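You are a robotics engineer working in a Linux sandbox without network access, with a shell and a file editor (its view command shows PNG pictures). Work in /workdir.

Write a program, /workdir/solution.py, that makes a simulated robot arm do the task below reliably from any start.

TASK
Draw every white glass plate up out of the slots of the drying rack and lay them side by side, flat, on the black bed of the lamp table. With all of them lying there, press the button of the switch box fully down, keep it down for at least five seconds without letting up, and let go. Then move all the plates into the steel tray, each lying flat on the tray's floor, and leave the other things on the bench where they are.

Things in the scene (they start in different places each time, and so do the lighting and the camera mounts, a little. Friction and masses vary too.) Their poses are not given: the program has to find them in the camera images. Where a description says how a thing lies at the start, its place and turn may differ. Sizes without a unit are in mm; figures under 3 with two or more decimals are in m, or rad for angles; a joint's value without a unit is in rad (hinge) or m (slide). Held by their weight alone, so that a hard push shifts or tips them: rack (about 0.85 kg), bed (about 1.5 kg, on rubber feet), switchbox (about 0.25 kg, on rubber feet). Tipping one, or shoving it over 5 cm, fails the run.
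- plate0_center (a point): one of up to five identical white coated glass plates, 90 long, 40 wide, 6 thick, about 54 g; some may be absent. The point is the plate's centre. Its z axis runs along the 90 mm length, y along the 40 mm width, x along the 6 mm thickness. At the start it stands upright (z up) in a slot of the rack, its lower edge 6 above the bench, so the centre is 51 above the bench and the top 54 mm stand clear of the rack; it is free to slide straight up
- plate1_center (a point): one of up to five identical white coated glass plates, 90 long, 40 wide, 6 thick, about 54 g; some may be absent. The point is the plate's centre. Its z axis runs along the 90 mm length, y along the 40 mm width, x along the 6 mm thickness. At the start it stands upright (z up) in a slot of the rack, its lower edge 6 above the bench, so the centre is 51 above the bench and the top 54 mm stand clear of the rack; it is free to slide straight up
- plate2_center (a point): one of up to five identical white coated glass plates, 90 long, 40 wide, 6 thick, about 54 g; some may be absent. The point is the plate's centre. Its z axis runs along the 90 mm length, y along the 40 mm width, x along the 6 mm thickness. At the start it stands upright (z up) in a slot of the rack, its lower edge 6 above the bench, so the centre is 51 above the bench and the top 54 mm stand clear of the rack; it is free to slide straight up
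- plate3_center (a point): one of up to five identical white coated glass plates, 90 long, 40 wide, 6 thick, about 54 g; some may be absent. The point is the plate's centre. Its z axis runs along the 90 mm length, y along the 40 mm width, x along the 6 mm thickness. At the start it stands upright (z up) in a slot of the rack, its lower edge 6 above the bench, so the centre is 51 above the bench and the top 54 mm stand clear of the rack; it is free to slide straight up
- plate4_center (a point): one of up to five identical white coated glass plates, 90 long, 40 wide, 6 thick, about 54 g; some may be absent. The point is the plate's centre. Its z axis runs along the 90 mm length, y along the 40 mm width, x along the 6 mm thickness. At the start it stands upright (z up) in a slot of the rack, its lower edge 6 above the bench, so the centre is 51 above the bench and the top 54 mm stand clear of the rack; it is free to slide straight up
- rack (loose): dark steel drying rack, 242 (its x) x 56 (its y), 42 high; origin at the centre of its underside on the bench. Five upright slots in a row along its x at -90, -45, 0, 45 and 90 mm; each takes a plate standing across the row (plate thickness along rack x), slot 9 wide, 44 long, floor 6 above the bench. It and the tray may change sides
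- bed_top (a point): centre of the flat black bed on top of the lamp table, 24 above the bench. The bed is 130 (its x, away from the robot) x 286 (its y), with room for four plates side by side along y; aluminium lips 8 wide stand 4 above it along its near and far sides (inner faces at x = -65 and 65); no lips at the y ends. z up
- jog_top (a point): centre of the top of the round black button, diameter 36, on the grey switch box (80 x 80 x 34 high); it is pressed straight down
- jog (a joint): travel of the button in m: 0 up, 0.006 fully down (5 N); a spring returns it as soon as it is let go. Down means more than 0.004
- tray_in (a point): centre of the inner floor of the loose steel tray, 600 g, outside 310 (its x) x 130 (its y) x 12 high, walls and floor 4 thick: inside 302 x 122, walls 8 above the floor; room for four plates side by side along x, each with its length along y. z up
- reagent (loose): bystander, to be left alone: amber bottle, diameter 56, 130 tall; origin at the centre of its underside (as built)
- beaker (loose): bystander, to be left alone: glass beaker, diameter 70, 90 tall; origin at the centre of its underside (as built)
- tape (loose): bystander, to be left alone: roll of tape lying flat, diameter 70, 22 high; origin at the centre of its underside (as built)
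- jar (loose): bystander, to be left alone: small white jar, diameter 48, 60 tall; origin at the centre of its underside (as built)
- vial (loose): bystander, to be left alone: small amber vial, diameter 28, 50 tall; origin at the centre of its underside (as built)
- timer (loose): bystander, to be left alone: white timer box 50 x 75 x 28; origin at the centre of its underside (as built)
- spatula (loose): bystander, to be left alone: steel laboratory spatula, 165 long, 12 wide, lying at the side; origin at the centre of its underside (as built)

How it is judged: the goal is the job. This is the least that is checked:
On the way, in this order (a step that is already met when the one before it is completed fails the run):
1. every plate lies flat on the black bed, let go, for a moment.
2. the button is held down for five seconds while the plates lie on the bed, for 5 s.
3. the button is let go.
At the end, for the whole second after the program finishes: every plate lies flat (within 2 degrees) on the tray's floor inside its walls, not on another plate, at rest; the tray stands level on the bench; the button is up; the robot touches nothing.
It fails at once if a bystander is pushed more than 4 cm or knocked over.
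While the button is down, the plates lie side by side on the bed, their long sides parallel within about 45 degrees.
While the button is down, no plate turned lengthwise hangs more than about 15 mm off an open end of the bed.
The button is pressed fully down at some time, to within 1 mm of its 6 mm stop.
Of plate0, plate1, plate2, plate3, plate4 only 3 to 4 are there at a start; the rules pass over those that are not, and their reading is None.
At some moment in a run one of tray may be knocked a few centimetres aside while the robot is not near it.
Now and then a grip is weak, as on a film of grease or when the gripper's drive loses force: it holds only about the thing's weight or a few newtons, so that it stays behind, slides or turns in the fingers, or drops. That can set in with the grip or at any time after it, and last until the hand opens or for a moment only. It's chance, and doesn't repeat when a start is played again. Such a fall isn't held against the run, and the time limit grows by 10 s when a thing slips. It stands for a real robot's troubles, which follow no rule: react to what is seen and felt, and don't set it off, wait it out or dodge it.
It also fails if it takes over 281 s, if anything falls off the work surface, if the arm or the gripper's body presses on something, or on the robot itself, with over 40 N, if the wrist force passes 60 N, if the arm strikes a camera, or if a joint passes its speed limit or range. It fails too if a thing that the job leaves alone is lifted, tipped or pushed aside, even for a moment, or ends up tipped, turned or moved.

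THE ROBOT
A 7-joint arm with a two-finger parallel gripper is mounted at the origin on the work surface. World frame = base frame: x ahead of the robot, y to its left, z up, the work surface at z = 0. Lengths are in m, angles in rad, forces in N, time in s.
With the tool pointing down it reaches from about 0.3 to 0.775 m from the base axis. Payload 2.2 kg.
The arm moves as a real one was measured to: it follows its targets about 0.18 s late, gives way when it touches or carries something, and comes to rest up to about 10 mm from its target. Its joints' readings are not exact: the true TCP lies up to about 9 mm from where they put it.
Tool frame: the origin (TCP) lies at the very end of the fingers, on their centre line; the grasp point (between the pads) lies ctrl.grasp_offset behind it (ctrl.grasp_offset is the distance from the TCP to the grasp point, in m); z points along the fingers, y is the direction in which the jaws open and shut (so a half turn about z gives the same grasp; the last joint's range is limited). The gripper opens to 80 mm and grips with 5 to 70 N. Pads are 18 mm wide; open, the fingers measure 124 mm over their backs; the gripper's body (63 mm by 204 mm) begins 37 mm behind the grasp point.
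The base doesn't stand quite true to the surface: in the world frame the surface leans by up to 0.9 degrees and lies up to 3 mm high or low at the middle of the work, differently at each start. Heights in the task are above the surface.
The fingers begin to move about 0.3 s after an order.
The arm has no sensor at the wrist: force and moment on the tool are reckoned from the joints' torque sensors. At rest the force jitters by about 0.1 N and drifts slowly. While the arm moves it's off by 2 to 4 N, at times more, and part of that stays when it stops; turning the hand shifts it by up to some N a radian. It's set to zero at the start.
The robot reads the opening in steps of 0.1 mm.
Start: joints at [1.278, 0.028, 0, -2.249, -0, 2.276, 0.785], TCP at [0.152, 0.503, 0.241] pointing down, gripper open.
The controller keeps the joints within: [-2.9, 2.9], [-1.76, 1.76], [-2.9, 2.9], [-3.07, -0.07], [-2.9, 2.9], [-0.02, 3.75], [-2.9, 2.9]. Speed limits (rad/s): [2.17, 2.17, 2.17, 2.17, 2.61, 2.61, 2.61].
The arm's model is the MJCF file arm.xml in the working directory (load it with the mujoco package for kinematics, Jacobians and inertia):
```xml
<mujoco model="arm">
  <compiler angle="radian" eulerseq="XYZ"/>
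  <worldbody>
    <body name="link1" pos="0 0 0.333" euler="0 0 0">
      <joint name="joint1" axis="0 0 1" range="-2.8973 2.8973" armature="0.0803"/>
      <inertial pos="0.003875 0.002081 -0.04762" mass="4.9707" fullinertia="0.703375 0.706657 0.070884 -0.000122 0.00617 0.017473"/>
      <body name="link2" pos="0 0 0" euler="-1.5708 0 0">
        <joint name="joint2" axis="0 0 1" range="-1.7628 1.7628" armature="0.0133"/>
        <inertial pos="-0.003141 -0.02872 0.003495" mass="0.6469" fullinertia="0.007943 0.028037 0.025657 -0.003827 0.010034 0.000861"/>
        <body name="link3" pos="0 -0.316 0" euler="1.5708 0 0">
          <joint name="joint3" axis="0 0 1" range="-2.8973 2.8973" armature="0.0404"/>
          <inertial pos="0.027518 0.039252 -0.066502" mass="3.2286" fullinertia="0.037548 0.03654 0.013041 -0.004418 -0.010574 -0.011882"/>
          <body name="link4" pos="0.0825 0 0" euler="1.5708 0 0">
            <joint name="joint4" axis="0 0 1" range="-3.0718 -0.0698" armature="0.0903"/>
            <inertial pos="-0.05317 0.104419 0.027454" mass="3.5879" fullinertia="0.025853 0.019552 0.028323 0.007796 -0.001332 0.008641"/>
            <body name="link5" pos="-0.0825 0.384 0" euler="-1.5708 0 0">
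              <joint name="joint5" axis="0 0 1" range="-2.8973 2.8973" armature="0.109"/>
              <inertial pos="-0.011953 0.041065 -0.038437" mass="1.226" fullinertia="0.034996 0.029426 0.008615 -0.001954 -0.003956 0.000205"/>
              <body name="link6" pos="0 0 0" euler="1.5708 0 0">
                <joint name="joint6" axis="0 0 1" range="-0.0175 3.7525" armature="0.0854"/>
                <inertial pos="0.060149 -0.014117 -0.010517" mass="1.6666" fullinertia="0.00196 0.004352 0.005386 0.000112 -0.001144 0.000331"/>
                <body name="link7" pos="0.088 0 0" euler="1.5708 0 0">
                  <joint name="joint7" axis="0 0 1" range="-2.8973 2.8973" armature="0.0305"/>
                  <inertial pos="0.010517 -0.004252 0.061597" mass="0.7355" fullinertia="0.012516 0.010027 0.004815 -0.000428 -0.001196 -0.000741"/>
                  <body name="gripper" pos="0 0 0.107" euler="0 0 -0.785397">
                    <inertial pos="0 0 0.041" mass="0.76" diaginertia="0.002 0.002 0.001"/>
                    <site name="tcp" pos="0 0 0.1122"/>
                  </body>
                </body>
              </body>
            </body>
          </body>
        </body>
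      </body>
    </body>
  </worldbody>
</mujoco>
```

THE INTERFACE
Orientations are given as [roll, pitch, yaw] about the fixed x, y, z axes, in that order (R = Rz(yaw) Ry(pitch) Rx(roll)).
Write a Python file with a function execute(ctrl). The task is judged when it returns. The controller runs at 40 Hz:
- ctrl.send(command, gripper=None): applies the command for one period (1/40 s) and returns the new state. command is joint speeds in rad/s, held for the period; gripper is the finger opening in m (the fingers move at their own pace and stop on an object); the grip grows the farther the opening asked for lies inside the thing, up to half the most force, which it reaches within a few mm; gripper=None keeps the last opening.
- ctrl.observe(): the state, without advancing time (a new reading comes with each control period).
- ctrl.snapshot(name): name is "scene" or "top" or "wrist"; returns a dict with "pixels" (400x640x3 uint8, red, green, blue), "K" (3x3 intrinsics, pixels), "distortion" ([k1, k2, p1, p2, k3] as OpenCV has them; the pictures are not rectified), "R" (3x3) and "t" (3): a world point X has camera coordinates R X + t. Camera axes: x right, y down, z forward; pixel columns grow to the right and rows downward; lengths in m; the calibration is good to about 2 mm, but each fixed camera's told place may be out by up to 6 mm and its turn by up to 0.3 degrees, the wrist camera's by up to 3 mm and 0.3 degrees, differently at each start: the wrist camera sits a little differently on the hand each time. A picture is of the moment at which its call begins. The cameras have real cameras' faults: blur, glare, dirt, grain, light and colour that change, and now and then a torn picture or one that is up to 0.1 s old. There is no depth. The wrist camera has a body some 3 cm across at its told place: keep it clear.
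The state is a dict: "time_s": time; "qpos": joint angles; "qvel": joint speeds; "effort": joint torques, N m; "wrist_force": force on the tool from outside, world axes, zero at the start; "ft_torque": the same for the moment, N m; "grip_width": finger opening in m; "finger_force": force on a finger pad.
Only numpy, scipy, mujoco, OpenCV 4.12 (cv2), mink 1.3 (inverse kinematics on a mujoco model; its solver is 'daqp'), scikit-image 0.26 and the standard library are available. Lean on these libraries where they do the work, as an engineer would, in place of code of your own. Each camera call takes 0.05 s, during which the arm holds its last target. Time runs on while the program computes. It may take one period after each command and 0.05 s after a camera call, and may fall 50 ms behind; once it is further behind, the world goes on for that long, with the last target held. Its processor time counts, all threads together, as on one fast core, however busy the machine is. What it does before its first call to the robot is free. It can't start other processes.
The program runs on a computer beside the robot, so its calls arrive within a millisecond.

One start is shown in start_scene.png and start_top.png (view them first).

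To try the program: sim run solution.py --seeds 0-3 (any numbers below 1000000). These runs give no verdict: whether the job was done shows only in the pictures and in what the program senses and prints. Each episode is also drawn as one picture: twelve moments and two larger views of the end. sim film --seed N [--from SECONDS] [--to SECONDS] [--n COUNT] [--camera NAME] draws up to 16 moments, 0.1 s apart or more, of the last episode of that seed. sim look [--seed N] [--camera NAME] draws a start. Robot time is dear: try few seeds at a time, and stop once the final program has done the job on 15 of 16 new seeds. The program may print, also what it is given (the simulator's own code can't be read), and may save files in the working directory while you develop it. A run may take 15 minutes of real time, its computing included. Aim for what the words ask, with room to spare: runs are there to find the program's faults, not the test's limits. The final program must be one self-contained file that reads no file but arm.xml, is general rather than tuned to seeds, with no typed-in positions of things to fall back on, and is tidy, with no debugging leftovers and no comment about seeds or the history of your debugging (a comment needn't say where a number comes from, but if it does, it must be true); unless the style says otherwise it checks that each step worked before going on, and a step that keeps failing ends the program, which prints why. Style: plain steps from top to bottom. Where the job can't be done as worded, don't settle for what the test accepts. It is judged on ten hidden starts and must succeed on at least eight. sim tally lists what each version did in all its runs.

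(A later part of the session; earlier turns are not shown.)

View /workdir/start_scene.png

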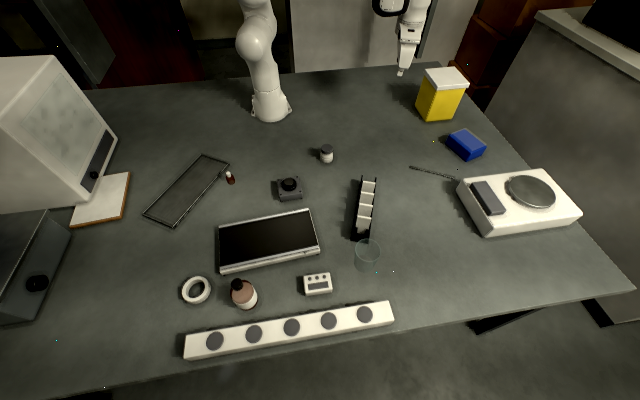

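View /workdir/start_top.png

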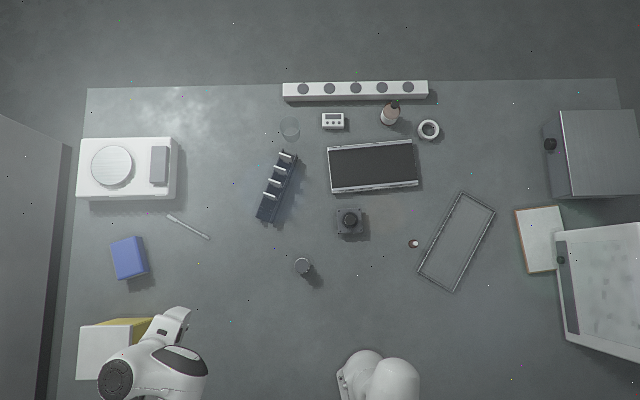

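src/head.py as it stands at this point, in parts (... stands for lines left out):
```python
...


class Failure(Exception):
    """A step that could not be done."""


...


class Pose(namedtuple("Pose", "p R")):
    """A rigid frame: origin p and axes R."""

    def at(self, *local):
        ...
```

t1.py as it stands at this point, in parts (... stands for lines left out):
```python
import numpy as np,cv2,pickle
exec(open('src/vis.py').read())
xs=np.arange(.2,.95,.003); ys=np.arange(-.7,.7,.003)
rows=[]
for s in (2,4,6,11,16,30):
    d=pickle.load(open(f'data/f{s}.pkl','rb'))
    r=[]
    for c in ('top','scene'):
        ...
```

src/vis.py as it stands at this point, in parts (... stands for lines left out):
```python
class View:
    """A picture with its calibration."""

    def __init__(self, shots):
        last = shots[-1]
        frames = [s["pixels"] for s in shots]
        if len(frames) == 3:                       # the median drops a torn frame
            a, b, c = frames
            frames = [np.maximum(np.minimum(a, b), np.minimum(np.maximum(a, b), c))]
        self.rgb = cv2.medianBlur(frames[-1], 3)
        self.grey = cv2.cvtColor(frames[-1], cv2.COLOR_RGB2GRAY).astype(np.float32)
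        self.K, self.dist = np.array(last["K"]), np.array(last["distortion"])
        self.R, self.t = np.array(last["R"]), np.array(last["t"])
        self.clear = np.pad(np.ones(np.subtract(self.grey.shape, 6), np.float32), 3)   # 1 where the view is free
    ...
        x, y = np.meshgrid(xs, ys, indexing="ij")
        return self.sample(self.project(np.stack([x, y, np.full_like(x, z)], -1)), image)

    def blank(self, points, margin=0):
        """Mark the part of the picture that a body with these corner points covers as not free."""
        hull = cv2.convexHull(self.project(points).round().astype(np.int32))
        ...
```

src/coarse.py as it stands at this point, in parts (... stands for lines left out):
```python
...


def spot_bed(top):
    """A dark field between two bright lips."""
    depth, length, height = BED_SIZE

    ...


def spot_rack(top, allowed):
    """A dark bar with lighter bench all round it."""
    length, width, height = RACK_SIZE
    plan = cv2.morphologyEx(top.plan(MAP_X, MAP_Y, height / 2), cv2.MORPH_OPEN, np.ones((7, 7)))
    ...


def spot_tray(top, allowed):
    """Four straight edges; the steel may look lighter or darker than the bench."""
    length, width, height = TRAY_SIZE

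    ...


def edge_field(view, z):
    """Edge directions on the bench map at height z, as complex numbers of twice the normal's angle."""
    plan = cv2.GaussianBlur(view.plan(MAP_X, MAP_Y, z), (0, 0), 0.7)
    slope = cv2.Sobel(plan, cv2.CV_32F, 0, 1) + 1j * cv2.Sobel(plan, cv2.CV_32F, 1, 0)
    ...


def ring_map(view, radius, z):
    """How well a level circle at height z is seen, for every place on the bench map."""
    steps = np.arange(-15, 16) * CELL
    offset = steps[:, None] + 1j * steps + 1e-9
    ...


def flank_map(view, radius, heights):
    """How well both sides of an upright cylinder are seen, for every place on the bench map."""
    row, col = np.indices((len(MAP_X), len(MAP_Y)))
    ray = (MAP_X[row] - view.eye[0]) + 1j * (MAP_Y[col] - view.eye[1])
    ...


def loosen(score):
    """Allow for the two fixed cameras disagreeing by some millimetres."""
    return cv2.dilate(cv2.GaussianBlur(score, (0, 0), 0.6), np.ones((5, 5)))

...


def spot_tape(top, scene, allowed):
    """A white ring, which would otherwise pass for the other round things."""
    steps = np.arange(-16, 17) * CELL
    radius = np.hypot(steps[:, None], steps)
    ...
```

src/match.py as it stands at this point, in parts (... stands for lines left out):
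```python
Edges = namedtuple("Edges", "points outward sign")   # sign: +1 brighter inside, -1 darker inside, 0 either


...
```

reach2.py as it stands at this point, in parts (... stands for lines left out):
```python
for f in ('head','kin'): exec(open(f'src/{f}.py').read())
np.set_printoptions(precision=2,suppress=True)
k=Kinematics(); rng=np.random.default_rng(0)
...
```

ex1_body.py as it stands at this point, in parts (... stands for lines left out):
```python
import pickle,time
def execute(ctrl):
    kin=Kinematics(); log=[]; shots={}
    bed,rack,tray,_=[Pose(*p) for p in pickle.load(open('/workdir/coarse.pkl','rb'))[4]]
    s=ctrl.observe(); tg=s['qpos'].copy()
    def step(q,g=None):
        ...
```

```bash
cd /workdir; cat > src/head.py <<'E'
"""Glass plates: out of the rack, flat on the lamp table, five seconds of light, into the tray.

The fixed cameras give a rough map of the bench; the wrist camera measures each thing just before
the hand goes to it; heights are found by touch. A plate is always gripped across its width. The
wrist cannot turn an upright plate flat by itself, so the plate's foot is set on the bed and the
plate pivots between the pads while the hand comes down along an arc.
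"""
from collections import deque, namedtuple

import cv2
import mink
import mujoco
import numpy as np
from scipy.spatial.transform import Rotation

cv2.setNumThreads(1)

# Sizes in metres.
PLATE_LENGTH, PLATE_WIDTH, PLATE_THICK = 0.090, 0.040, 0.006
PLATE_TOP = 0.096                                  # above the bench, standing in the rack
FEWEST_PLATES, MOST_PLATES = 3, 4
RACK_SIZE = (0.242, 0.056, 0.042)
RACK_SLOTS = (-0.090, -0.045, 0.0, 0.045, 0.090)
BED_SIZE = (0.130, 0.286, 0.024)
LIP_WIDTH, LIP_HEIGHT = 0.008, 0.004
TRAY_SIZE = (0.310, 0.130, 0.012)
TRAY_WALL = 0.004
BUTTON_RADIUS, BUTTON_HEIGHT = 0.018, 0.058
COLLAR_RADIUS, COLLAR_HEIGHT = 0.026, 0.044        # the ring round the button
PAD_HALF, FINGER_THICK = 0.0087, 0.0145            # at the fingertip
UP = np.array([0.0, 0.0, 1.0])


class Failure(Exception):
    """A step that could not be done."""


# ---------------------------------------------------------------- geometry

def rot(axis, angle):
    return Rotation.from_euler(axis, angle).as_matrix()


class Pose(namedtuple("Pose", "p R")):
    """A rigid frame: origin p and axes R."""

    def at(self, *local):
        return self.p + self.R @ np.array(local)

    def moved(self, *local):
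        return Pose(self.at(*local), self.R)

    def apply(self, points):
        return points @ self.R.T + self.p

    def local(self, points):
        return (points - self.p) @ self.R

    @property
    def yaw(self):
        return np.arctan2(self.R[1, 0], self.R[0, 0])


def level(x, y, z, yaw):
    return Pose(np.array([x, y, z]), rot("z", yaw))


def outward(point, yaw):
    """Of the two directions along a line through the point, the one leading away from the robot."""
    bearing = np.arctan2(point[1], point[0])
    return bearing + (yaw - bearing + np.pi / 2) % np.pi - np.pi / 2


def block(length, width, low, high):
    return np.array([[x * length / 2, y * width / 2, z] for x in (-1, 1) for y in (-1, 1) for z in (low, high)])


def drum(radius, low, high):
    return np.array([[radius * np.cos(a), radius * np.sin(a), z]
                     for a in np.arange(0, 2 * np.pi, np.pi / 8) for z in np.linspace(low, high, 4)])
E
python3 - <<'E'
import re
s=open('src/vis.py').read()
s='# ---------------------------------------------------------------- pictures\n\n'+s
s=s.replace('''        last = shots[-1]
        frames = [s["pixels"] for s in shots]
        if len(frames) == 3:                       # the median drops a torn frame
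            a, b, c = frames
            frames = [np.maximum(np.minimum(a, b), np.minimum(np.maximum(a, b), c))]
        self.rgb = cv2.medianBlur(frames[-1], 3)
        self.grey = cv2.cvtColor(frames[-1], cv2.COLOR_RGB2GRAY).astype(np.float32)
''','''        a, b, c = [shot["pixels"] for shot in shots]
        self.rgb = np.maximum(np.minimum(a, b), np.minimum(np.maximum(a, b), c))   # the median drops a torn frame
        self.grey = cv2.cvtColor(self.rgb, cv2.COLOR_RGB2GRAY).astype(np.float32)
        last = shots[-1]
''').replace('"""A picture with its calibration."""','"""Three frames from a camera at rest, merged, with their calibration."""')
s=s[:s.index('    def plan(')]+'''    def plan(self, z, image=None):
        """The picture laid on the bench map at height z."""
        image = self.grey if image is None else image
        pixels_per_cell = CELL * self.K[0, 0] / (self.eye[2] - z)
        if pixels_per_cell > 2:
            image = cv2.GaussianBlur(image, (0, 0), 0.4 * pixels_per_cell)
        return self.sample(self.project(MAP + z * UP), image)

'''+s[s.index('    def blank('):]
s=s.replace('class View:','''CELL = 0.003                                       # the bench map: rows run along x, columns along y
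MAP_X, MAP_Y = np.arange(0.15, 0.93, CELL), np.arange(-0.69, 0.69, CELL)
MAP = np.stack([*np.meshgrid(MAP_X, MAP_Y, indexing="ij"), np.zeros((len(MAP_X), len(MAP_Y)))], -1)


class View:''')
s=s.replace('def blank(self, points, margin=0)','def blank(self, points, margin=3)')
open('src/vis.py','w').write(s)
E
cat > src/coarse.py <<'E'
# ---------------------------------------------------------------- finding things on the bench map

def within(pose, length, width):
    local = np.abs(pose.local(MAP + pose.p[2] * UP))
    return (local[..., 0] < length / 2) & (local[..., 1] < width / 2)


def away_from(things, reach=0.775):
    """Mask of the work area outside the given (pose, length, width) rectangles."""
    x, y = MAP[..., 0], MAP[..., 1]
    free = (x > 0.22) & (np.abs(y) < 0.6) & (np.hypot(x, y) < reach)
    for thing in things:
        free &= ~within(*thing)
    return free


def least(*maps):
    return np.minimum.reduce(maps)


def mean(image, x, y, length, width):
    """For every cell of a map, the mean over a box whose centre lies (x, y) from it."""
    box = cv2.blur(image, (round(width / CELL) | 1, round(length / CELL) | 1))
    return np.roll(box, (-round(x / CELL), -round(y / CELL)), (0, 1))


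def peak(score, allowed):
    _, _, _, (col, row) = cv2.minMaxLoc(score.astype(np.float32), allowed.astype(np.uint8))
    return MAP_X[row], MAP_Y[col]


def scan(plans, degrees, score, allowed):
    """The place and turn (x, y, yaw) where score(*plans turned into the thing's axes) is highest."""
    left, low, cols, rows = cv2.boundingRect(allowed.astype(np.uint8))
    centre, extent = np.array([left + cols / 2, low + rows / 2]), np.array([cols, rows])
    best = (-np.inf, 0, 0, 0)
    for yaw in np.radians(degrees):
        turn = rot("z", -yaw)[:2, :2]
        size = (np.abs(turn) @ extent + 120).astype(int)
        warp = np.c_[turn, centre - turn @ size / 2]
        turned = [cv2.warpAffine(plan, warp, size, flags=cv2.INTER_LINEAR | cv2.WARP_INVERSE_MAP,
                                 borderMode=cv2.BORDER_REPLICATE) for plan in plans]
        mask = cv2.warpAffine(allowed.astype(np.uint8), warp, size, flags=cv2.INTER_NEAREST | cv2.WARP_INVERSE_MAP)
        _, value, _, spot = cv2.minMaxLoc(score(*turned), mask)
        col, row = warp @ [*spot, 1]
        best = max(best, (value, MAP_X[0] + row * CELL, MAP_Y[0] + col * CELL, yaw))
    return best[1:]


def crosswise(image, free):
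    """Near +1 on edges that cross the map's x axis, near -1 on those that cross its y axis."""
    dx = np.abs(cv2.blur(cv2.Sobel(image, cv2.CV_32F, 0, 1), (7, 1)))
    dy = np.abs(cv2.blur(cv2.Sobel(image, cv2.CV_32F, 1, 0), (1, 7)))
    return free * (dx - dy) / (dx + dy + 30)


def spot_bed(top):
    """A dark field between two bright lips."""
    depth, length, height = BED_SIZE

    def score(image):
        inside = np.maximum.reduce([mean(image, 0, y, depth - 0.015, 0.09) for y in (-0.095, 0, 0.095)])
        lips = least(*[mean(image, s * (depth + LIP_WIDTH) / 2, 0, LIP_WIDTH, length) for s in (-1, 1)])
        ends = sum(mean(image, 0, s * (length / 2 + 0.006), depth, 0.009)
                   - mean(image, 0, s * (length / 2 - 0.006), depth, 0.009) for s in (-1, 1))
        return lips - inside + 0.3 * ends

    x, y, yaw = scan([top.plan(height)], np.arange(-40, 41, 2), score, away_from([]))
    return level(x, y, height, yaw)


def spot_rack(top, scene, allowed):
    """A dark bar with lighter bench all round it."""
    length, width, height = RACK_SIZE

    def darkness(image):
        sides = least(*[mean(image, 0, s * (width / 2 + 0.02), length, 0.02) for s in (-1, 1)])
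        ends = least(*[mean(image, s * (length / 2 + 0.015), 0, 0.02, width) for s in (-1, 1)])
        return 0.7 * sides + 0.3 * ends - mean(image, 0, 0, length, width)

    plans = [np.log(cv2.morphologyEx(v.plan(height / 2), cv2.MORPH_OPEN, np.ones((7, 7))) + 20) for v in (top, scene)]
    x, y, yaw = scan(plans, np.arange(-90, 90, 3), lambda a, b: darkness(a) + 0.3 * darkness(b), allowed)
    return level(x, y, 0, yaw)


def spot_tray(view, allowed, degrees, floor=TRAY_WALL):
    """Four straight edges; the steel may look lighter or darker than the bench."""
    length, width, height = TRAY_SIZE

    def score(image, free):
        across = crosswise(image, free)
        sides = [-mean(across, 0, s * (width - TRAY_WALL) / 2, length, 0.009) for s in (-1, 1)]
        ends = [mean(across, s * (length - TRAY_WALL) / 2, 0, 0.009, width) for s in (-1, 1)]
        return sum(sides) + 0.5 * sum(ends) + least(*sides, *ends)

    rim = floor + height - TRAY_WALL
    x, y, yaw = scan([view.plan(rim), view.plan(rim, view.clear)], degrees, score, allowed)
    return level(x, y, floor, yaw)


def spot_plate(plan, free, allowed, z):
    """A rectangle of a plate's size that is brighter than what lies on every side of it."""
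    def score(image, seen):
        steps = []
        for x, y, size in ((1, 0, (0.006, PLATE_WIDTH - 0.006)), (0, 1, (PLATE_LENGTH - 0.006, 0.006))):
            for s in (-1, 1):
                inner, outer = [mean(image, s * x * (PLATE_LENGTH / 2 + d), s * y * (PLATE_WIDTH / 2 + d), *size)
                                for d in (-0.006, 0.006)]
                steps.append(np.tanh((inner - outer) / 30))
        return (sum(steps) + 2 * least(*steps)) * mean(seen, 0, 0, PLATE_LENGTH, PLATE_WIDTH)

    x, y, yaw = scan([plan, free], np.arange(-90, 90, 6), score, allowed)
    return level(x, y, z, outward((x, y), yaw))


def loosen(score):
    """Allow for the two fixed cameras disagreeing by some millimetres."""
    return cv2.dilate(cv2.GaussianBlur(score, (0, 0), 0.6), np.ones((5, 5)))


def edge_field(view, z):
    """Edge directions on the bench map at height z, as complex numbers of twice the normal's angle."""
    plan = cv2.GaussianBlur(view.plan(z), (0, 0), 0.7)
    slope = cv2.Sobel(plan, cv2.CV_32F, 0, 1) + 1j * cv2.Sobel(plan, cv2.CV_32F, 1, 0)
    return view.plan(z, view.clear) * slope ** 2 / (np.abs(slope) ** 2 + (2 * np.median(np.abs(slope))) ** 2 + 1)


def ring_map(view, radius, z):
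    """How well a level circle at height z is seen, for every place on the bench map."""
    steps = np.arange(-15, 16) * CELL
    offset = steps[:, None] + 1j * steps + 1e-9
    weight = np.exp(-0.5 * ((np.abs(offset) - radius) / 0.002) ** 2)
    kernel = weight / weight.sum() * (offset / np.abs(offset)) ** 2
    field = edge_field(view, z)
    return cv2.filter2D(field.real, -1, kernel.real) + cv2.filter2D(field.imag, -1, kernel.imag)


def flank_map(view, radius, heights):
    """How well both sides of an upright cylinder are seen, for every place on the bench map."""
    row, col = np.indices(MAP.shape[:2])
    ray = (MAP - view.eye) @ [1, 1j, 0]
    across = 1j * ray / np.abs(ray)
    seen = np.mean([(edge_field(view, z) * across.conj() ** 2).real for z in heights], 0)
    shift = across * radius / CELL
    return least(*[view.sample(np.stack([col + s * shift.imag, row + s * shift.real], -1), seen) for s in (-1, 1)])


def spot_tape(top, scene, allowed):
    """A white ring, which would otherwise pass for the other round things."""
    steps = np.arange(-16, 17) * CELL
    ring = (np.abs(np.hypot(steps[:, None], steps) - 0.030) < 0.005).astype(np.float32)
    fits = [np.pad(cv2.matchTemplate(v.plan(0.022), ring, cv2.TM_CCOEFF_NORMED), 16) for v in (top, scene)]
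    return level(*peak(fits[0] + loosen(fits[1]), allowed), 0, 0)


def spot_button(top, scene, allowed):
    """A round thing that is darker than the bench all round it."""
    def score(view):
        plan = np.log(view.plan(BUTTON_HEIGHT) + 20)
        around = [mean(plan, 0.066 * np.cos(a), 0.066 * np.sin(a), 0.02, 0.02)
                  for a in np.arange(0, 2 * np.pi, np.pi / 6)]
        darkness = np.clip(np.sort(around, 0)[3] - mean(plan, 0, 0, 0.039, 0.039), 0, 0.4)
        return darkness + ring_map(view, COLLAR_RADIUS, COLLAR_HEIGHT)

    return level(*peak(score(top) + 0.5 * loosen(score(scene)), allowed), BUTTON_HEIGHT, 0)


def spot_bystanders(top, scene, taken):
    """The bystanders tall enough to meet the hand, as (pose, radius, height)."""
    def amber(radius, height):
        score = loosen(flank_map(scene, radius, np.linspace(0.15, 0.6, 3) * height))
        for view in (top, scene):
            red, green, _ = view.plan(0.6 * height, view.rgb).astype(np.float32).transpose(2, 0, 1) + 20
            tint = np.log(red / green)
            tint = mean(tint, 0, 0, 1.4 * radius, 1.4 * radius) - mean(tint, 0, 0, 0.12, 0.12)
            score += 4 * loosen(np.clip(tint, 0, 0.2))
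        return score + ring_map(top, radius, 0.6 * height)

    def opaque(radius, height):
        return (ring_map(top, radius, height) + loosen(ring_map(scene, radius, height))
                + loosen(flank_map(scene, radius, np.linspace(0.2, 0.8, 3) * height)))

    def glass(radius, height):
        plan = np.log(top.plan(height / 2) + 20)
        spread = np.sqrt(np.abs(mean(plan ** 2, 0, 0, 0.05, 0.05) - mean(plan, 0, 0, 0.05, 0.05) ** 2))
        return (loosen(ring_map(top, radius, height)) + loosen(ring_map(scene, radius, height))
                + 0.5 * loosen(ring_map(top, radius, 0.003)) - 2 * spread)

    # Bottle, vial, jar, beaker. The last two are faint, so the runner-up is avoided as well.
    kinds = ((amber, 0.028, 0.130, 1), (amber, 0.014, 0.050, 1), (opaque, 0.024, 0.060, 2), (glass, 0.035, 0.090, 2))
    found, taken = [], list(taken)
    for looks, radius, height, guesses in kinds:
        score = looks(radius, height)
        for _ in range(guesses):
            pose = level(*peak(score, away_from(taken, reach=0.88)), 0, 0)
            found.append((pose, radius, height))
            score[within(pose, 4 * radius, 4 * radius)] = -1
        for view in (top, scene):
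            view.blank(found[-guesses][0].apply(drum(radius, 0, height)), 2)
    return found
E
cat > src/match.py <<'E'
# ---------------------------------------------------------------- measuring things with the wrist camera

Edges = namedtuple("Edges", "points outward sign")   # sign: +1 brighter inside, -1 darker inside, 0 either


def edges(*sides, spacing=0.004):
    """Points along level sides, each given as (start, end, outward direction, sign)."""
    parts = []
    for start, end, direction, sign in sides:
        count = max(1, round(np.linalg.norm(np.subtract(end, start)) / spacing))
        parts.append((np.linspace(start, end, 2 * count + 1)[1::2], np.tile(direction, (count, 1)),
                      np.full(count, sign)))
    return Edges(*[np.concatenate(column) for column in zip(*parts)])


def rectangle(length, width, z, sign):
    """The sides at -x, +x, -y and +y."""
    a, b = length / 2, width / 2
    return ([((s * a, -b, z), (s * a, b, z), (s, 0, 0), sign) for s in (-1, 1)]
            + [((-a, s * b, z), (a, s * b, z), (0, s, 0), sign) for s in (-1, 1)])


def circle(radius, z, sign):
    rays = [np.array([np.cos(a), np.sin(a), 0]) for a in np.arange(0, 2 * np.pi, np.pi / 24)]
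    return [(radius * ray + z * UP, radius * ray + z * UP, ray, sign) for ray in rays]


def pad_edges(opening):
    """The outline of the dark finger pads in tool axes."""
    h = opening / 2
    return edges(*[side for s in (-1, 1) for side in (
        ((PAD_HALF, s * (h + 0.002), -0.0003), (PAD_HALF, s * (h + 0.009), -0.0003), (1, 0, 0), -1),
        ((-0.002, s * h, -0.001), (-0.007, s * h, -0.001), (0, -s, 0), -1),
        ((0.007, s * h, -0.001), (0.003, s * h, -0.001), (0, -s, 0), -1))], spacing=0.0007)


BED_EDGES = edges(*rectangle(*BED_SIZE[:2], LIP_HEIGHT, -1)[:2], *rectangle(*BED_SIZE[:2], 0, -1)[2:], spacing=0.006)
RACK_EDGES = edges(*rectangle(*RACK_SIZE[:2], 0.006, -1)[:2], *rectangle(*RACK_SIZE, -1)[2:])
TRAY_EDGES = edges(*[side for inset in (0, 2 * TRAY_WALL) for side in rectangle(
    TRAY_SIZE[0] - inset, TRAY_SIZE[1] - inset, TRAY_SIZE[2] - TRAY_WALL, 0)], spacing=0.008)
BUTTON_EDGES = edges(*circle(BUTTON_RADIUS, 0, 0), *circle(COLLAR_RADIUS, COLLAR_HEIGHT - BUTTON_HEIGHT, -1))
STANDING_EDGES = edges(*rectangle(PLATE_THICK, PLATE_WIDTH, 0, 1), spacing=0.0015)
LYING_EDGES = edges(*rectangle(PLATE_LENGTH, PLATE_WIDTH, PLATE_THICK / 2, 1), spacing=0.003)
HANGING_EDGES = edges(*rectangle(0.064, PLATE_WIDTH, PLATE_THICK / 2, 1)[1:], spacing=0.003)
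HANGING_EDGES.points[:, 0] += 0.051                # origin between the pads, foot at x = 0.083


def contrast(view, model, origins, axes, gap):
    """Edge contrast at each model point for a batch of poses, and whether the point is in sight."""
    points = model.points @ axes.transpose(0, 2, 1) + origins[:, None]
    pixels = view.project(points)
    tangent, away = [view.project(points[0] + 1e-3 * direction @ axes[0].T) - pixels[0]
                     for direction in (np.cross(model.outward, UP), model.outward)]
    normal = tangent[:, ::-1] * [1, -1] / (np.linalg.norm(tangent, axis=1, keepdims=True) + 1e-9)
    normal *= gap * np.sign(np.sum(normal * away, axis=1, keepdims=True))
    image = cv2.GaussianBlur(view.grey, (0, 0), 0.7 * gap)
    step = view.sample(pixels - normal, image) - view.sample(pixels + normal, image)
    step = np.where(model.sign == 0, np.abs(step), step * model.sign)
    return step / np.sqrt(np.abs(step) + 4), view.sample(pixels, view.clear)


def match(view, model, guess, spans):
    """The pose near the guess that best lays the model's edges on the picture's, and the contrast
    that three quarters of the edges in sight reach there.

    spans bounds the search: shifts along, then turns about, the guess's own axes."""
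    rng = np.random.default_rng(0)
    size = np.abs(model.points).max()
    sway = np.max(np.multiply(spans, [1, 1, 0.4, 0, size / 3, size]))
    sway *= view.K[0, 0] / np.linalg.norm(guess.p - view.eye)
    gap = np.clip(sway / 7, 1.5, 5.0)
    trials = np.r_[np.zeros((1, 6)), rng.uniform(-1, 1, (int(np.clip(60 * sway, 500, 3000)), 6))]
    for stage in range(10):
        moves = trials * spans
        origins = guess.apply(moves[:, :3])
        axes = guess.R @ Rotation.from_rotvec(moves[:, 3:]).as_matrix()
        strength, seen = contrast(view, model, origins, axes, gap)
        order = np.argsort(-np.mean(strength * seen, 1))
        elite = trials[order[:10]]
        scatter = np.maximum(0.2 * 0.66 ** stage, 0.4 * elite.std(0) * (stage > 1))
        trials = np.clip(np.r_[elite, np.repeat(elite, 24, 0) + rng.normal(0, 1, (240, 6)) * scatter], -1, 1)
        gap = max(1.2, 0.75 * gap)
    best = order[0]
    visible = strength[best][seen[best] > 0.5]
    quality = np.percentile(visible, 25) if len(visible) > len(model.points) / 4 else 0.0
    return Pose(origins[best], axes[best]), quality
E
python3 - <<'E'
s=open('src/arm.py').read()
s=s.replace('''TICK = 1 / 40
PAD_HALF = 0.0087                                  # half the width of a finger pad
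''','''# ---------------------------------------------------------------- the arm

TICK = 1 / 40
''')
s=s[:s.index('def outward')]+s[s.index('def route'):]
s=s.replace('cost=[0, 0, 1e-3, 0, 0, 0, 0]','cost=[0, 0, 0.02, 0, 0, 0, 0]')
s=s.replace('''        for _ in range(rounds):
            step =''','''        for _ in range(rounds):
            step =''').replace('''            miss = np.linalg.norm(self.tool.compute_error(self.config))
            if miss < 5e-5:
                break
        return self.config.q.copy() if miss < 3e-3 else None''','''        return self.config.q.copy() if np.linalg.norm(self.tool.compute_error(self.config)) < 0.006 else None''').replace('rounds=6','rounds=4')
s=s.replace('''    def relax(self):
        """Stop pushing: take the present place as the wanted one."""
        self.at = stance(self.pose.p, *self.at[3:])
        self.wanted.extend([self.solve(self.at, 20)] * self.wanted.maxlen)
        self.trims.append(self.trims[0])
''','''    def relax(self, lift=0.0):
        """Stop pushing: take the present place, raised by lift, as the wanted one."""
        at = stance(self.pose.p + lift * UP, *self.at[3:])
        q = self.solve(at, 10)
        if q is not None:
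            self.at = at
            self.wanted.extend([q] * self.wanted.maxlen)
        self.trims.append(self.trims[0])
''')
s=s.replace('0.4 + turn / 0.8','0.4 + turn / 0.75')
s=s[:s.index('    def touch_down')]+'''    def sink(self, depth, speed):
        """Go down steadily, yielding after each period the rise in upward force."""
        start, lowered, pushes = self.at, 0.0, []
        while lowered < depth:
            lowered += TICK * speed * min(1, (len(pushes) + 1) / 6)
            self.step(start - [0, 0, lowered, 0, 0])
            pushes.append(self.force[2])
            yield pushes[-1] - np.median(pushes[:12])

    def touch_down(self, depth, force=5.0):
        """Sink until something is met, then stop pushing; the TCP's height there, or None."""
        empty = self.opening > PLATE_WIDTH
        for push in self.sink(depth + 0.008, 0.018):
            if push > force or (empty and self.state["finger_force"] > 0.5):
                height = self.pose.p[2]
                self.relax(0.0007)
                return height
        return None

'''+s[s.index('    def grip('):]
s=s.replace("view.blank(tool.shifted(tool.R[:, 1] * across).apply(block(0.02, 0.06, -0.04, 0)), 3)","view.blank(tool.moved(0, across, 0).apply(block(2 * PAD_HALF, 0.06, -0.04, 0)))")
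s=s.replace('''    def look(self, camera="wrist"):
        self.settle(0.002)
        self.wait(0.1)
        view = View([self.ctrl.snapshot(camera) for _ in range(3)])
        self.state = self.ctrl.observe()
        if camera == "wrist":
            tool = self.pose
            view.t = view.t + view.R @ tool.R @ self.mount_error
            for side in (-1, 1):
                across = side * (self.state["grip_width"] / 2 + 0.03)
                view.blank(tool.moved(0, across, 0).apply(block(2 * PAD_HALF, 0.06, -0.04, 0)))
        return view
''','''    def picture(self, camera):
        self.settle(0.002)
        self.wait(0.1)
        view = View([self.ctrl.snapshot(camera) for _ in range(3)])
        self.state = self.ctrl.observe()
        return view

    def look(self):
        """The wrist camera's view, corrected for how it sits on the hand, with the fingers blanked."""
        view, tool = self.picture("wrist"), self.pose
        view.t = view.t + view.R @ tool.R @ self.mount_error
        for side in (-1, 1):
            across = side * (self.state["grip_width"] / 2 + 0.03)
            view.blank(tool.moved(0, across, 0).apply(block(2 * PAD_HALF, 0.06, -0.04, 0)))
        return view
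''')
open('src/arm.py','w').write(s)
E
cat > src/task.py <<'E'
# ---------------------------------------------------------------- the bench

CAMERA_AHEAD = 0.065                               # the wrist camera, from the TCP along the tool's x
HAND_BOXES = (((0, 0, -0.086), (0.0315, 0.102, 0.040)),              # body: centre and half sizes in tool axes
              ((CAMERA_AHEAD, 0, -0.091), (0.018, 0.018, 0.018)))    # camera


class Bench:
    """Where everything is. The fixed cameras give the first guesses."""

    def __init__(self, top, scene):
        self.first_plan = top.plan(0.015)
        self.bed = spot_bed(top)
        taken = [(self.bed, 0.17, 0.31)]
        self.rack = spot_rack(top, scene, away_from(taken))
        taken.append((self.rack, 0.27, 0.085))
        wide = [(pose, length + 0.07, width + 0.07) for pose, length, width in taken]
        self.tray = spot_tray(top, away_from(wide), np.arange(-90, 90, 2))
        taken.append((self.tray, 0.33, 0.15))
        tape = spot_tape(top, scene, away_from(taken, reach=0.9))
        taken.append((tape, 0.10, 0.10))
        self.button = spot_button(top, scene, away_from([(p, a + 0.03, b + 0.03) for p, a, b in taken]))
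        taken.append((self.button, 0.11, 0.11))
        box = self.button.moved(0, 0, -BUTTON_HEIGHT)
        for view in (top, scene):
            for body in (self.bed.apply(block(0.16, 0.29, -BED_SIZE[2], LIP_HEIGHT)),
                         self.rack.apply(block(*RACK_SIZE[:2], 0, RACK_SIZE[2])),
                         self.rack.apply(block(0.186, PLATE_WIDTH, 0, PLATE_TOP)),
                         self.tray.apply(block(*TRAY_SIZE[:2], -TRAY_WALL, TRAY_SIZE[2] - TRAY_WALL)),
                         box.apply(drum(0.05, 0, COLLAR_HEIGHT)), tape.apply(drum(0.035, 0, 0.022))):
                view.blank(body)
        self.posts = spot_bystanders(top, scene, taken) + [(box, COLLAR_RADIUS, BUTTON_HEIGHT)]
        self.slots = list(RACK_SLOTS)              # those that may still hold a plate
        self.on_bed = []                           # poses of the plates lying there
        self.in_tray = []                          # the plates' places, in the tray's frame

    @property
    def tray_row(self):
        """The tray's frame turned like the bed's: x along the plates, y along the row."""
        return level(*self.tray.p, outward(self.tray.p, self.tray.yaw + np.pi / 2))

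    def tray_plates(self):
        return [level(*self.tray.at(*place), self.tray_row.yaw) for place in self.in_tray]

    def obstacles(self):
        """Points on everything that stands in the hand's way."""
        parts = [pose.apply(drum(radius + 0.008, 0, height)) for pose, radius, height in self.posts]
        parts += [self.rack.moved(x, 0, 0).apply(block(0.02, RACK_SIZE[1], 0, RACK_SIZE[2]))
                  for x in np.linspace(-0.111, 0.111, 6)]
        parts += [self.rack.moved(x, 0, 0).apply(block(PLATE_THICK, PLATE_WIDTH, 0.07, PLATE_TOP)) for x in self.slots]
        return np.concatenate(parts)

    def headroom(self, start, goal):
        """The height at which to carry something between two stances."""
        path = route(start, goal, np.linspace(0, 1, 30))[:, :2]
        tops = [pose.p[2] + height for pose, radius, height in self.posts
                if np.linalg.norm(path - pose.p[:2], axis=1).min() < radius + 0.07]
        return max([self.bed.p[2] - BED_SIZE[2] + PLATE_TOP] + tops) + 0.025


def clearance(at, obstacles):
    """How far the hand stays from the obstacles in a stance; negative if it would hit one."""
    local = tool_pose(at).local(obstacles)
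    return min((np.abs(local - centre) - half).max(1).min() for centre, half in HAND_BOXES)


def next_place(count, taken, limit, room):
    """Where along a row to put the next of count plates, given the places already taken.

    Of all the rows that fit within the limit, the best leaves room(place) for the hand and gaps
    for the fingers; its roomiest place is filled first."""
    def rows(places, left, pitch):
        if left == 0:
            yield ()
            return
        for place in places:
            for rest in rows([p for p in places if p > place + pitch], left - 1, pitch):
                yield (place, *rest)

    def merit(row):
        gaps = np.diff(sorted([*row, *taken]))
        return (sum(rooms[p] for p in row) + 0.6 * min([0.068, *gaps])
                + 0.3 * min(limit - max(np.abs(row)), 0.012) - 0.01 * np.ptp([*row, *taken]))

    rooms = {p: min(room(p), 0.02) for p in np.arange(-limit, limit + 1e-6, 0.004)}
    for fewer in range(count):                     # rather a place for this plate than for none
        for pitch in (0.059, 0.055):
            free = [p for p in rooms if all(abs(p - other) > pitch for other in taken)]
            row = max(rows(free, count - fewer, pitch), key=merit, default=None)
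            if row:
                return max(row, key=lambda p: (round(rooms[p], 3), abs(p)))
    raise Failure("there is no room left in the row for another plate")


def travel(arm, bench, goal, hanging=0.0):
    """Up, across and down to a stance, with a load that hangs so far below the TCP."""
    height = bench.headroom(arm.at, goal) + hanging
    arm.rise(height)
    if goal[2] < height:
        arm.move(stance((*goal[:2], height), *goal[3:]))
    arm.move(goal)


def camera_over(pose, ahead, height):
    """The stance that has the camera over a point ahead of the pose's origin, the TCP at that height over it."""
    return stance(level(*pose.p, pose.yaw).at(ahead - CAMERA_AHEAD, 0, height), pose.yaw)


# ---------------------------------------------------------------- getting ready

TRIES = 4
SEEN = 2.5                                         # edge contrast from which a thing counts as seen


def calibrate_wrist_camera(arm):
    """The pads are at a known place in the hand: where they appear shows how the camera sits."""
    for _ in range(TRIES):
        view, tool = arm.picture("wrist"), arm.pose
        pads, quality = match(view, pad_edges(arm.state["grip_width"]), tool, [0.008, 0.006, 0.006, 0, 0, 0])
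        if quality > SEEN:
            arm.mount_error = tool.local(pads.p)
            return
        arm.move(arm.at + [0.05, -0.03, 0, 0, 0])   # another background
    raise Failure("the wrist camera does not show the fingertips")


def measure_bed(arm, bench):
    rough = bench.bed
    for height, spans in ((0.22, [0.03, 0.03, 0.015, 0, 0, 0.08]), (0.14, [0.01, 0.01, 0.006, 0, 0, 0.03])):
        travel(arm, bench, camera_over(bench.bed, 0.045, height))
        bench.bed, quality = match(arm.look(), BED_EDGES, bench.bed, spans)
        if quality < SEEN:
            raise Failure("the bed is not where the top camera shows it")
    shift = bench.bed.p - rough.p                  # from the fixed cameras' frame to the arm's
    bench.posts = [(pose.moved(*shift), radius, height) for pose, radius, height in bench.posts]
    bench.rack, bench.tray, bench.button = [Pose(t.p + shift, t.R) for t in (bench.rack, bench.tray, bench.button)]


def measure_rack(arm, bench):
    for _ in range(TRIES):
        travel(arm, bench, camera_over(bench.rack, 0.075, 0.28))
        rack, quality = match(arm.look(), RACK_EDGES, bench.rack, [0.035, 0.03, 0.006, 0, 0, 0.12])
        settled = np.linalg.norm(rack.p - bench.rack.p) < 0.02
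        bench.rack = Pose(np.array([*rack.p[:2], bench.rack.p[2]]), rack.R)
        if quality > 1 and settled:
            return
    raise Failure("the rack is not where the top camera shows it")


# ---------------------------------------------------------------- from the rack to the bed

SQUEEZE, RELEASE = 0.030, 0.046                    # openings that grip a plate firmly and just free it
GRIP_DEPTH, GRIP_OFFSET = 0.014, 0.0035            # a standing plate's top in the pads, and behind their middle
PIVOT = np.array([-GRIP_OFFSET, 0, -GRIP_DEPTH / 2])
LEG = PLATE_LENGTH - GRIP_DEPTH / 2                # from the pivot to the plate's foot
LEAN = np.radians(27)                              # of the hand while it lays a plate down


def see_standing_plate(arm, bench, slot):
    """The top of the plate in a slot, measured from straight above; None if the slot is empty."""
    top = bench.rack.moved(slot, 0, PLATE_TOP)
    arm.opening = 0.060
    travel(arm, bench, camera_over(top, 0.003, 0.05))
    top, quality = match(arm.look(), STANDING_EDGES, top, [0.014, 0.014, 0.012, 0, 0, 0.08])
    if quality < 3.5:
        return None
    for _ in range(TRIES):
        arm.move(camera_over(top, 0, 0.028))
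        view = arm.look()
        top, quality = match(view, STANDING_EDGES, top, [0.005, 0.005, 0.008, 0, 0, 0.05])
        if abs(top.local(view.eye)[0]) < 0.003:    # further off, a face of the plate blurs its top edge
            break
    bench.rack = top.moved(-slot, 0, -PLATE_TOP)
    return top


def draw_plate(arm, top):
    """Grip a standing plate by its edges and draw it straight up; False if it did not come."""
    arm.move(stance(top.at(GRIP_OFFSET, 0, 0.012), top.yaw))
    arm.move(stance(top.at(GRIP_OFFSET, 0, -GRIP_DEPTH), top.yaw), speed=0.05)
    arm.settle()
    arm.grip(SQUEEZE)
    arm.rise(top.p[2] + 0.032, speed=0.04)
    return arm.holding


def laying_stance(bed, place, slope, foot, leg=LEG):
    """The stance in which the plate, at that slope, has its foot on the bed at x = foot."""
    pivot = bed.at(foot - leg * np.cos(slope) + PLATE_THICK / 2 * np.sin(slope), place,
                   leg * np.sin(slope) + PLATE_THICK / 2 * np.cos(slope))
    return stance(pivot - tool_pose(stance(pivot, bed.yaw, -LEAN)).R @ PIVOT, bed.yaw, -LEAN)


def place_on_bed(bench):
    bed, obstacles = bench.bed, bench.obstacles()

    def room(place):
        return min(clearance(laying_stance(bed, place, 0.05, 0.042), obstacles),
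                   clearance(stance(bed.at(0, place, 0), bed.yaw), obstacles))

    taken = [bed.local(plate.p)[1] for plate in bench.on_bed]
    return next_place(max(1, MOST_PLATES - len(taken)), taken, 0.116, room)


def lay_on_bed(arm, bench):
    """Carry the hanging plate to the bed and pivot it down; where it should lie, or None if it was lost."""
    bed, place = bench.bed, place_on_bed(bench)
    slope = np.pi / 2 - LEAN
    travel(arm, bench, laying_stance(bed, place, slope, 0.035) + [0, 0, 0.025, 0, 0], hanging=LEG - 0.005)
    if not arm.holding:
        return None

    # A weak grip may have let the plate slide or turn: see how it hangs now.
    view, tool = arm.look(), arm.pose
    guess = Pose(tool.at(*PIVOT), tool.R @ np.array([[0, 0, 1], [0, -1, 0], [1, 0, 0]]))
    plate, quality = match(view, HANGING_EDGES, guess, [0.012, 0.002, 0.004, 0, 0.6, 0.02])
    leg = LEG
    if quality > SEEN:
        foot = bed.local(plate.at(LEG, 0, 0)) - bed.local(guess.p)
        leg, slope = np.hypot(foot[0], foot[2]), np.arctan2(-foot[2], foot[0])

    # The foot is dragged a little towards the robot all the way, so that the plate cannot jam.
    start = laying_stance(bed, place, slope, 0.052, leg)
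    arm.move(start + [0, 0, 0.006, 0, 0], speed=0.1)
    arm.move(start, speed=0.05)
    arc = [laying_stance(bed, place, slope + (0.13 - slope) * u, 0.052 - 0.010 * u, leg) for u in ease(3.0)]
    arm.follow(arc, limit=18)
    arm.touch_down(arm.at[2] - bed.p[2], force=4.5)
    held = arm.holding
    arm.grip(RELEASE)
    arm.rise(arm.at[2] + 0.02, speed=0.08)
    return bed.moved(0.042 - PLATE_LENGTH / 2, place, 0) if held else None


def check_on_bed(arm, bench, expected):
    """Look whether a plate lies flat on the bed near where it is expected, square and clear of the
    lips and its neighbours, and note it if so."""
    arm.move(camera_over(expected, 0.035, 0.10))
    plate, quality = match(arm.look(), LYING_EDGES, expected, [0.02, 0.015, 0.005, 0, 0, 0.25])
    corners = np.abs(bench.bed.local(plate.apply(block(PLATE_LENGTH, PLATE_WIDTH, 0, 0))))
    good = (quality > SEEN and corners[:, 0].max() < BED_SIZE[0] / 2 and corners[:, 1].max() < BED_SIZE[1] / 2
            and all(abs(plate.local(other.p)[1]) > 0.055 for other in bench.on_bed))
    if good:
        bench.on_bed.append(plate)
    return good


def rack_to_bed(arm, bench, slot):
    """Empty one slot of the rack onto the bed."""
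    loose = False                                  # whether the slot's plate has been gripped
    for _ in range(TRIES + 1):
        top = see_standing_plate(arm, bench, slot)
        if top is None:
            break
        loose = True
        if draw_plate(arm, top):
            break
        print("A plate stayed behind in the rack; gripping it again.")
    else:
        raise Failure("a plate will not come out of the rack")
    bench.slots.remove(slot)
    if not loose:
        return

    expected = lay_on_bed(arm, bench) if arm.holding else None
    for _ in range(TRIES + 1):
        if expected and check_on_bed(arm, bench, expected):
            return
        print("A plate is not lying as it should on the bed; fetching it.")
        fetch_stray_plate(arm, bench)
        expected = set_down(arm, bench, bench.bed.moved(0, place_on_bed(bench), 0))
    raise Failure("a plate could not be laid on the bed")


# ---------------------------------------------------------------- plates that lie flat

def pick_up(arm, bench, plate):
    """Grip a lying plate across its middle and lift it; False if it did not come."""
    gaps = [abs(plate.local(other.p)[1]) for other in bench.on_bed + bench.tray_plates()
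            if np.linalg.norm(other.p - plate.p) < 0.09]
    arm.opening = np.clip(min(gaps, default=1) - FINGER_THICK, 0.045, 0.058)
    travel(arm, bench, stance(plate.p + 0.04 * UP, plate.yaw))
    plate, quality = match(arm.look(), LYING_EDGES, plate, [0.01, 0.01, 0.004, 0, 0, 0.12])
    if quality < 1:
        return False
    arm.move(stance(plate.p + 0.012 * UP, plate.yaw), speed=0.1)
    arm.settle()
    arm.touch_down(0.025)
    arm.grip(SQUEEZE)
    arm.rise(arm.at[2] + 0.02, speed=0.06)
    return arm.holding


def set_down(arm, bench, spot):
    """Carry a level plate to a spot and set it down; the spot, or None if the plate was lost."""
    travel(arm, bench, stance(spot.p + 0.016 * UP, spot.yaw))
    if not arm.holding:
        return None
    arm.settle()
    height = arm.touch_down(0.03)
    if height is not None and height > spot.p[2] + 0.005:   # it has turned in the fingers: press it flat
        arm.touch_down(0.015, force=10)
    held = arm.holding
    arm.grip(RELEASE)
    arm.rise(arm.at[2] + 0.02, speed=0.08)
    return spot if held else None


def see_stray_plate(arm, bench, near, radius):
    """A plate that is not one of those in their places, within the radius of a point, or None."""
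    ground = bench.bed.p[2] - BED_SIZE[2]
    area = level(*near[:2], ground + 0.012, np.arctan2(near[1], near[0]))
    travel(arm, bench, camera_over(area, 0.055, 0.24))
    view = arm.look()
    known = [(plate, 0.06, 0.03) for plate in bench.on_bed + bench.tray_plates()]
    allowed = within(area, 2 * radius, 2 * radius) & away_from(known, reach=0.8)
    if not allowed.any():
        return None
    plate = spot_plate(view.plan(area.p[2]), view.plan(area.p[2], view.clear), allowed, area.p[2])
    plate, quality = match(view, LYING_EDGES, plate, [0.012, 0.012, 0.025, 0, 0, 0.15])
    if quality < 1:
        return None
    arm.move(camera_over(plate, 0.035, max(0.10, bench.headroom(arm.at, arm.at) - plate.p[2])))
    plate, quality = match(arm.look(), LYING_EDGES, plate, [0.01, 0.01, 0.015, 0.2, 0.3, 0.1])
    return level(*plate.p, plate.yaw) if quality > 1.5 else None


def fetch_stray_plate(arm, bench):
    """Find the plate that got away and take it into the hand."""
    near = arm.last_held
    for _ in range(TRIES):
        arm.opening = 0.058
        plate = see_stray_plate(arm, bench, near, 0.11)
        if plate is None:                          # not where it fell: ask the top camera what is new
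            travel(arm, bench, arm.home)
            top = arm.picture("top")
            known = [(other, 0.06, 0.03) for other in bench.on_bed + bench.tray_plates()]
            near = spot_plate(top.plan(0.015) - bench.first_plan, top.plan(0.015, top.clear),
                              away_from(known, reach=0.8), 0.015).p
        elif pick_up(arm, bench, plate):
            return
        else:
            near = plate.p
    raise Failure("a plate that slipped could not be found and picked up again")


# ---------------------------------------------------------------- the button

def press_button(arm, bench):
    """Press the button to its stop, keep it there for six seconds, and let go."""
    for _ in range(TRIES):
        arm.opening = 0.0
        button = level(*bench.button.p, np.arctan2(bench.button.p[1], bench.button.p[0]))
        for ahead, height, span in ((0.03, 0.11, 0.025), (0.008, 0.07, 0.008)):
            travel(arm, bench, camera_over(button, ahead, height))
            button, _ = match(arm.look(), BUTTON_EDGES, button, [span, span, 0.006, 0, 0, 0])
        bench.button = button
        arm.move(stance(button.at(0, 0, 0.018), button.yaw))
        arm.settle()

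        first_touch = None
        for push in arm.sink(0.05, 0.012):
            if first_touch is None and (arm.state["finger_force"] > 0.3 or push > 4):
                first_touch = arm.pose.p[2]
            if push > 13:
                break
        bottom = arm.pose.p[2]
        pressed = push > 13 and first_touch - bottom > 0.0045
        until = arm.state["time_s"] + 6.0
        while pressed and arm.state["time_s"] < until:
            arm.send(arm.target)                   # the servo's own spring keeps the force on
            pressed = arm.pose.p[2] < bottom + 0.001
        arm.relax()
        arm.rise(bottom + 0.025, speed=0.05)
        if pressed:
            return
        print("The button did not go down and stay down; trying again.")
    raise Failure("the button could not be held down")


# ---------------------------------------------------------------- from the bed to the tray

def measure_tray(arm, bench):
    """Find the tray afresh, as it may have been knocked aside, and the plates in it."""
    for _ in range(TRIES):
        travel(arm, bench, camera_over(bench.tray_row, 0.04, 0.20))
        view, before = arm.look(), bench.tray
        if arm.holding:
            view.blank(arm.pose.apply(block(PLATE_LENGTH, PLATE_WIDTH, -PLATE_THICK, 0)), 6)
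        tray = spot_tray(view, within(before, 0.17, 0.17), np.degrees(before.yaw) + np.arange(-30, 31, 2), before.p[2])
        bench.tray, quality = match(view, TRAY_EDGES, tray, [0.005, 0.005, 0.008, 0, 0, 0.03])
        if quality > 0.5 and np.linalg.norm(bench.tray.p - before.p) < 0.025:
            break
    else:
        raise Failure("the tray cannot be found")
    for index, expected in enumerate(bench.tray_plates()):
        plate, quality = match(view, LYING_EDGES, expected, [0.016, 0.016, 0, 0, 0, 0.12])
        if quality > 1.5:
            bench.in_tray[index] = bench.tray.local(plate.p)


def place_in_tray(bench):
    row, obstacles = bench.tray_row, bench.obstacles()
    taken = [row.local(plate.p)[1] for plate in bench.tray_plates()]
    place = next_place(len(bench.on_bed) + 1, taken, 0.104,
                       lambda p: clearance(stance(row.at(0, p, 0), row.yaw), obstacles))
    return row.moved(0, place, 0)


def check_in_tray(arm, bench, expected):
    """Look whether a plate lies within the tray's walls near where it is expected, and note it if so."""
    arm.move(camera_over(expected, 0.035, 0.10))
    plate, quality = match(arm.look(), LYING_EDGES, expected, [0.015, 0.012, 0.005, 0, 0, 0.15])
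    corners = np.abs(bench.tray.local(plate.apply(block(PLATE_LENGTH, PLATE_WIDTH, 0, 0))))
    good = quality > 1 and np.all(corners[:, :2] < np.array(TRAY_SIZE[:2]) / 2 - TRAY_WALL)
    if good:
        bench.in_tray.append(bench.tray.local(plate.p))
    return good


def bed_to_tray(arm, bench):
    """Move one plate from the bed into the tray."""
    plate = bench.on_bed.pop()
    arm.last_held = plate.p
    pick_up(arm, bench, plate)
    for _ in range(TRIES + 1):
        if not arm.holding:
            print("A plate got away on its way to the tray; fetching it.")
            fetch_stray_plate(arm, bench)
        measure_tray(arm, bench)
        expected = set_down(arm, bench, place_in_tray(bench)) if arm.holding else None
        if expected and check_in_tray(arm, bench, expected):
            return
    raise Failure("a plate could not be laid in the tray")


# ---------------------------------------------------------------- the job

def execute(ctrl):
    arm = Arm(ctrl)
    try:
        bench = Bench(arm.picture("top"), arm.picture("scene"))
        calibrate_wrist_camera(arm)
        measure_bed(arm, bench)
        measure_rack(arm, bench)

        for slot in RACK_SLOTS:
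            if len(bench.on_bed) < MOST_PLATES:
                rack_to_bed(arm, bench, slot)
        bench.slots.clear()
        if len(bench.on_bed) < FEWEST_PLATES:
            raise Failure(f"only {len(bench.on_bed)} plates were found in the rack")

        press_button(arm, bench)

        while bench.on_bed:
            bed_to_tray(arm, bench)
        print(f"Done: {len(bench.in_tray)} plates exposed and laid in the tray.")
    except Failure as reason:
        print(f"Stopped: {reason}.")
E
sed -i 's/^        self.opening = 0.08$/        self.home = self.at\n        self.opening = 0.08/' src/arm.py
cat > devtail.py <<'E'


# ---- development logging
import pickle as _pk, time as _t, inspect as _in
_exec,_match,_send,_print=execute,match,Arm.send,print
_L=dict(log=[],m=[],seed=None); _A=[None]
def _name(model):
    return next((k for k,v in globals().items() if v is model),'PADS').replace('_EDGES','')
def match(view,model,guess,spans):
    P,q=_match(view,model,guess,spans)
    _L['m'].append((_A[0].state['time_s'],_name(model),_in.currentframe().f_back.f_code.co_name,view.__dict__,tuple(model),tuple(guess),tuple(P),q,spans,tuple(_A[0].pose)))
    return P,q
def _s(self,t):
    _A[0]=self; _send(self,t); _L['log'].append((self.at.copy(),self.pose.p,self.state,self.opening))
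    if _HOOK: _HOOK(self)
Arm.send=_s
_HOOK=None
def print(*a): _print(f"[{_A[0].state['time_s']:.1f}]",*a)
_pic=Arm.picture
def _p(self,c):
    v=_pic(self,c)
    if c!='wrist': _L.setdefault('fixed',[]).append((c,v.__dict__))
    return v
Arm.picture=_p
def execute(ctrl):
    try: _exec(ctrl)
    finally:
        for m in _L['m']: m[3].pop('grey',None); m[3]['clear']=m[3]['clear'].astype(np.uint8)
        f=f'/workdir/data/g{_t.time_ns()}.pkl'; _pk.dump(_L,open(f,'wb')); _print(f)
E
cat > build.sh <<'E'
cd /workdir; python3 - <<'P'
s='\n\n\n'.join(open(f'src/{f}.py').read().strip('\n') for f in 'head vis coarse match arm task'.split())+'\n'
open('solution.py','w').write(s); open('dev.py','w').write(s+open('devtail.py').read())
P
E
cat > show.py <<'E'
import sys,pickle
from solution import *
from plot import plot
exec(open('dbg.py').read())
def load(seed): return pickle.load(open(f'data/r{seed}.pkl','rb'))
def mk(d):
    v=View.__new__(View); v.__dict__.update(d); v.grey=cv2.cvtColor(v.rgb,cv2.COLOR_RGB2GRAY).astype(np.float32); v.clear=v.clear.astype(np.float32); return v
def tile(m,tag='',sc=.6):
    t,n,fn,d,M,G,P,q,sp,T=m; im=draw(mk(d),[(Edges(*M),Pose(*P))]); im=cv2.resize(im,None,fx=sc,fy=sc,interpolation=cv2.INTER_AREA)
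    return cv2.putText(im,f'{tag}{t:.0f} {n} q{q:.1f}',(3,14),0,.5,(0,255,255),1,cv2.LINE_AA)
if __name__=='__main__':
    L=load(sys.argv[1]); a,b=(float(sys.argv[2]),float(sys.argv[3])) if len(sys.argv)>2 else (0,999)
    ms=[m for m in L['m'] if a<=m[0]<=b]
    for t,n,fn,d,M,G,P,q,sp,T in ms:
        G,P=Pose(*G),Pose(*P); print(f'{t:6.1f} {n:9s}{fn:22s} q={q:4.1f} p={P.p*1e3} d={G.local(P.p)*1e3} r={np.degrees(Rotation.from_matrix(G.R.T@P.R).as_rotvec())}')
    sheet([tile(m,sc=.5 if len(ms)>30 else .6) for m in ms],6 if len(ms)>30 else 5,'m2.png')
    log=[l for l in L['log'] if a<=l[2]['time_s']<=b]
    t=np.array([l[2]['time_s'] for l in log]); A=np.array([l[0][:3] for l in log]); P=np.array([l[1] for l in log])
    plot([('err',t[2:],np.clip(1e3*(P[2:]-A[:-2]),-6,6)),('F',t,[l[2]['wrist_force'] for l in log]),('z',t,P[:,2]),('ff,width',t,[(l[2]['finger_force'],1e3*l[2]['grip_width']) for l in log]),('v',t,[l[2]['qvel'] for l in log])],H=220)
E
sh build.sh; cat > t9.py <<'E'
import pickle,time
from solution import *
from mock import Mock
exec(open('dbg.py').read())
old=pickle.load(open('coarse.pkl','rb'))
for s in range(34):
    d=pickle.load(open(f'data/f{s}.pkl','rb')); t=time.process_time()
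    b=Bench(View(d['top'][:3]),View(d['scene'][:3])); t=time.process_time()-t
    dv=[round(1e3*np.linalg.norm(P.p[:2]-o[0][:2])) for P,o in zip((b.bed,b.rack,b.tray,b.button),old[s])]
    out=[]; t2=time.process_time()
    for k in range(4):
        b.slots.pop(0); p=place_on_bed(b); ob=b.obstacles(); c=min(clearance(laying_stance(b.bed,p,.05,.042),ob),clearance(stance(b.bed.at(0,p,0),b.bed.yaw),ob)); b.on_bed.append(b.bed.moved(0,p,0)); out.append((round(p*1e3),round(c*1e3)))
    b.slots=[]; o2=[]
    for k in range(4):
        b.on_bed.pop(); P=place_in_tray(b); o2.append((round(1e3*b.tray_row.local(P.p)[1]),round(1e3*clearance(stance(P.p,P.yaw),b.obstacles())))); b.in_tray.append(b.tray.local(P.p))
    print(s,round(t,1),round(time.process_time()-t2,1),dv,out,o2)
# joint paths at the extremes
a=Arm(Mock())
for x,y,yaw in ((.57,0,0),(.58,-.12,.15),(.6,.13,-.15),(.72,-.12,.15),(.72,.13,-.15),(.62,.13,.15)):
  for pl in (-.116,0,.116):
    bed=level(x,y,.024,yaw); Q=[]
    path=list(route(a.home,laying_stance(bed,pl,1.1,.05),np.linspace(0,1,150)))+[laying_stance(bed,pl,sl,.042) for sl in np.linspace(1.1,0,80)]
    a.wanted.append(a.state['qpos']); ok=True
    for at in path:
        q=a.solve(at)
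        if q is None: ok=False;break
        a.wanted.append(q); Q.append(q)
    print(x,y,yaw,pl,ok,Q[-1],np.abs(np.diff(Q,axis=0)).max().round(3),(np.linalg.norm(a.tool.compute_error(a.config)[3:])*1e3).round(1))
E
OMP_NUM_THREADS=1 python3 t9.py
```

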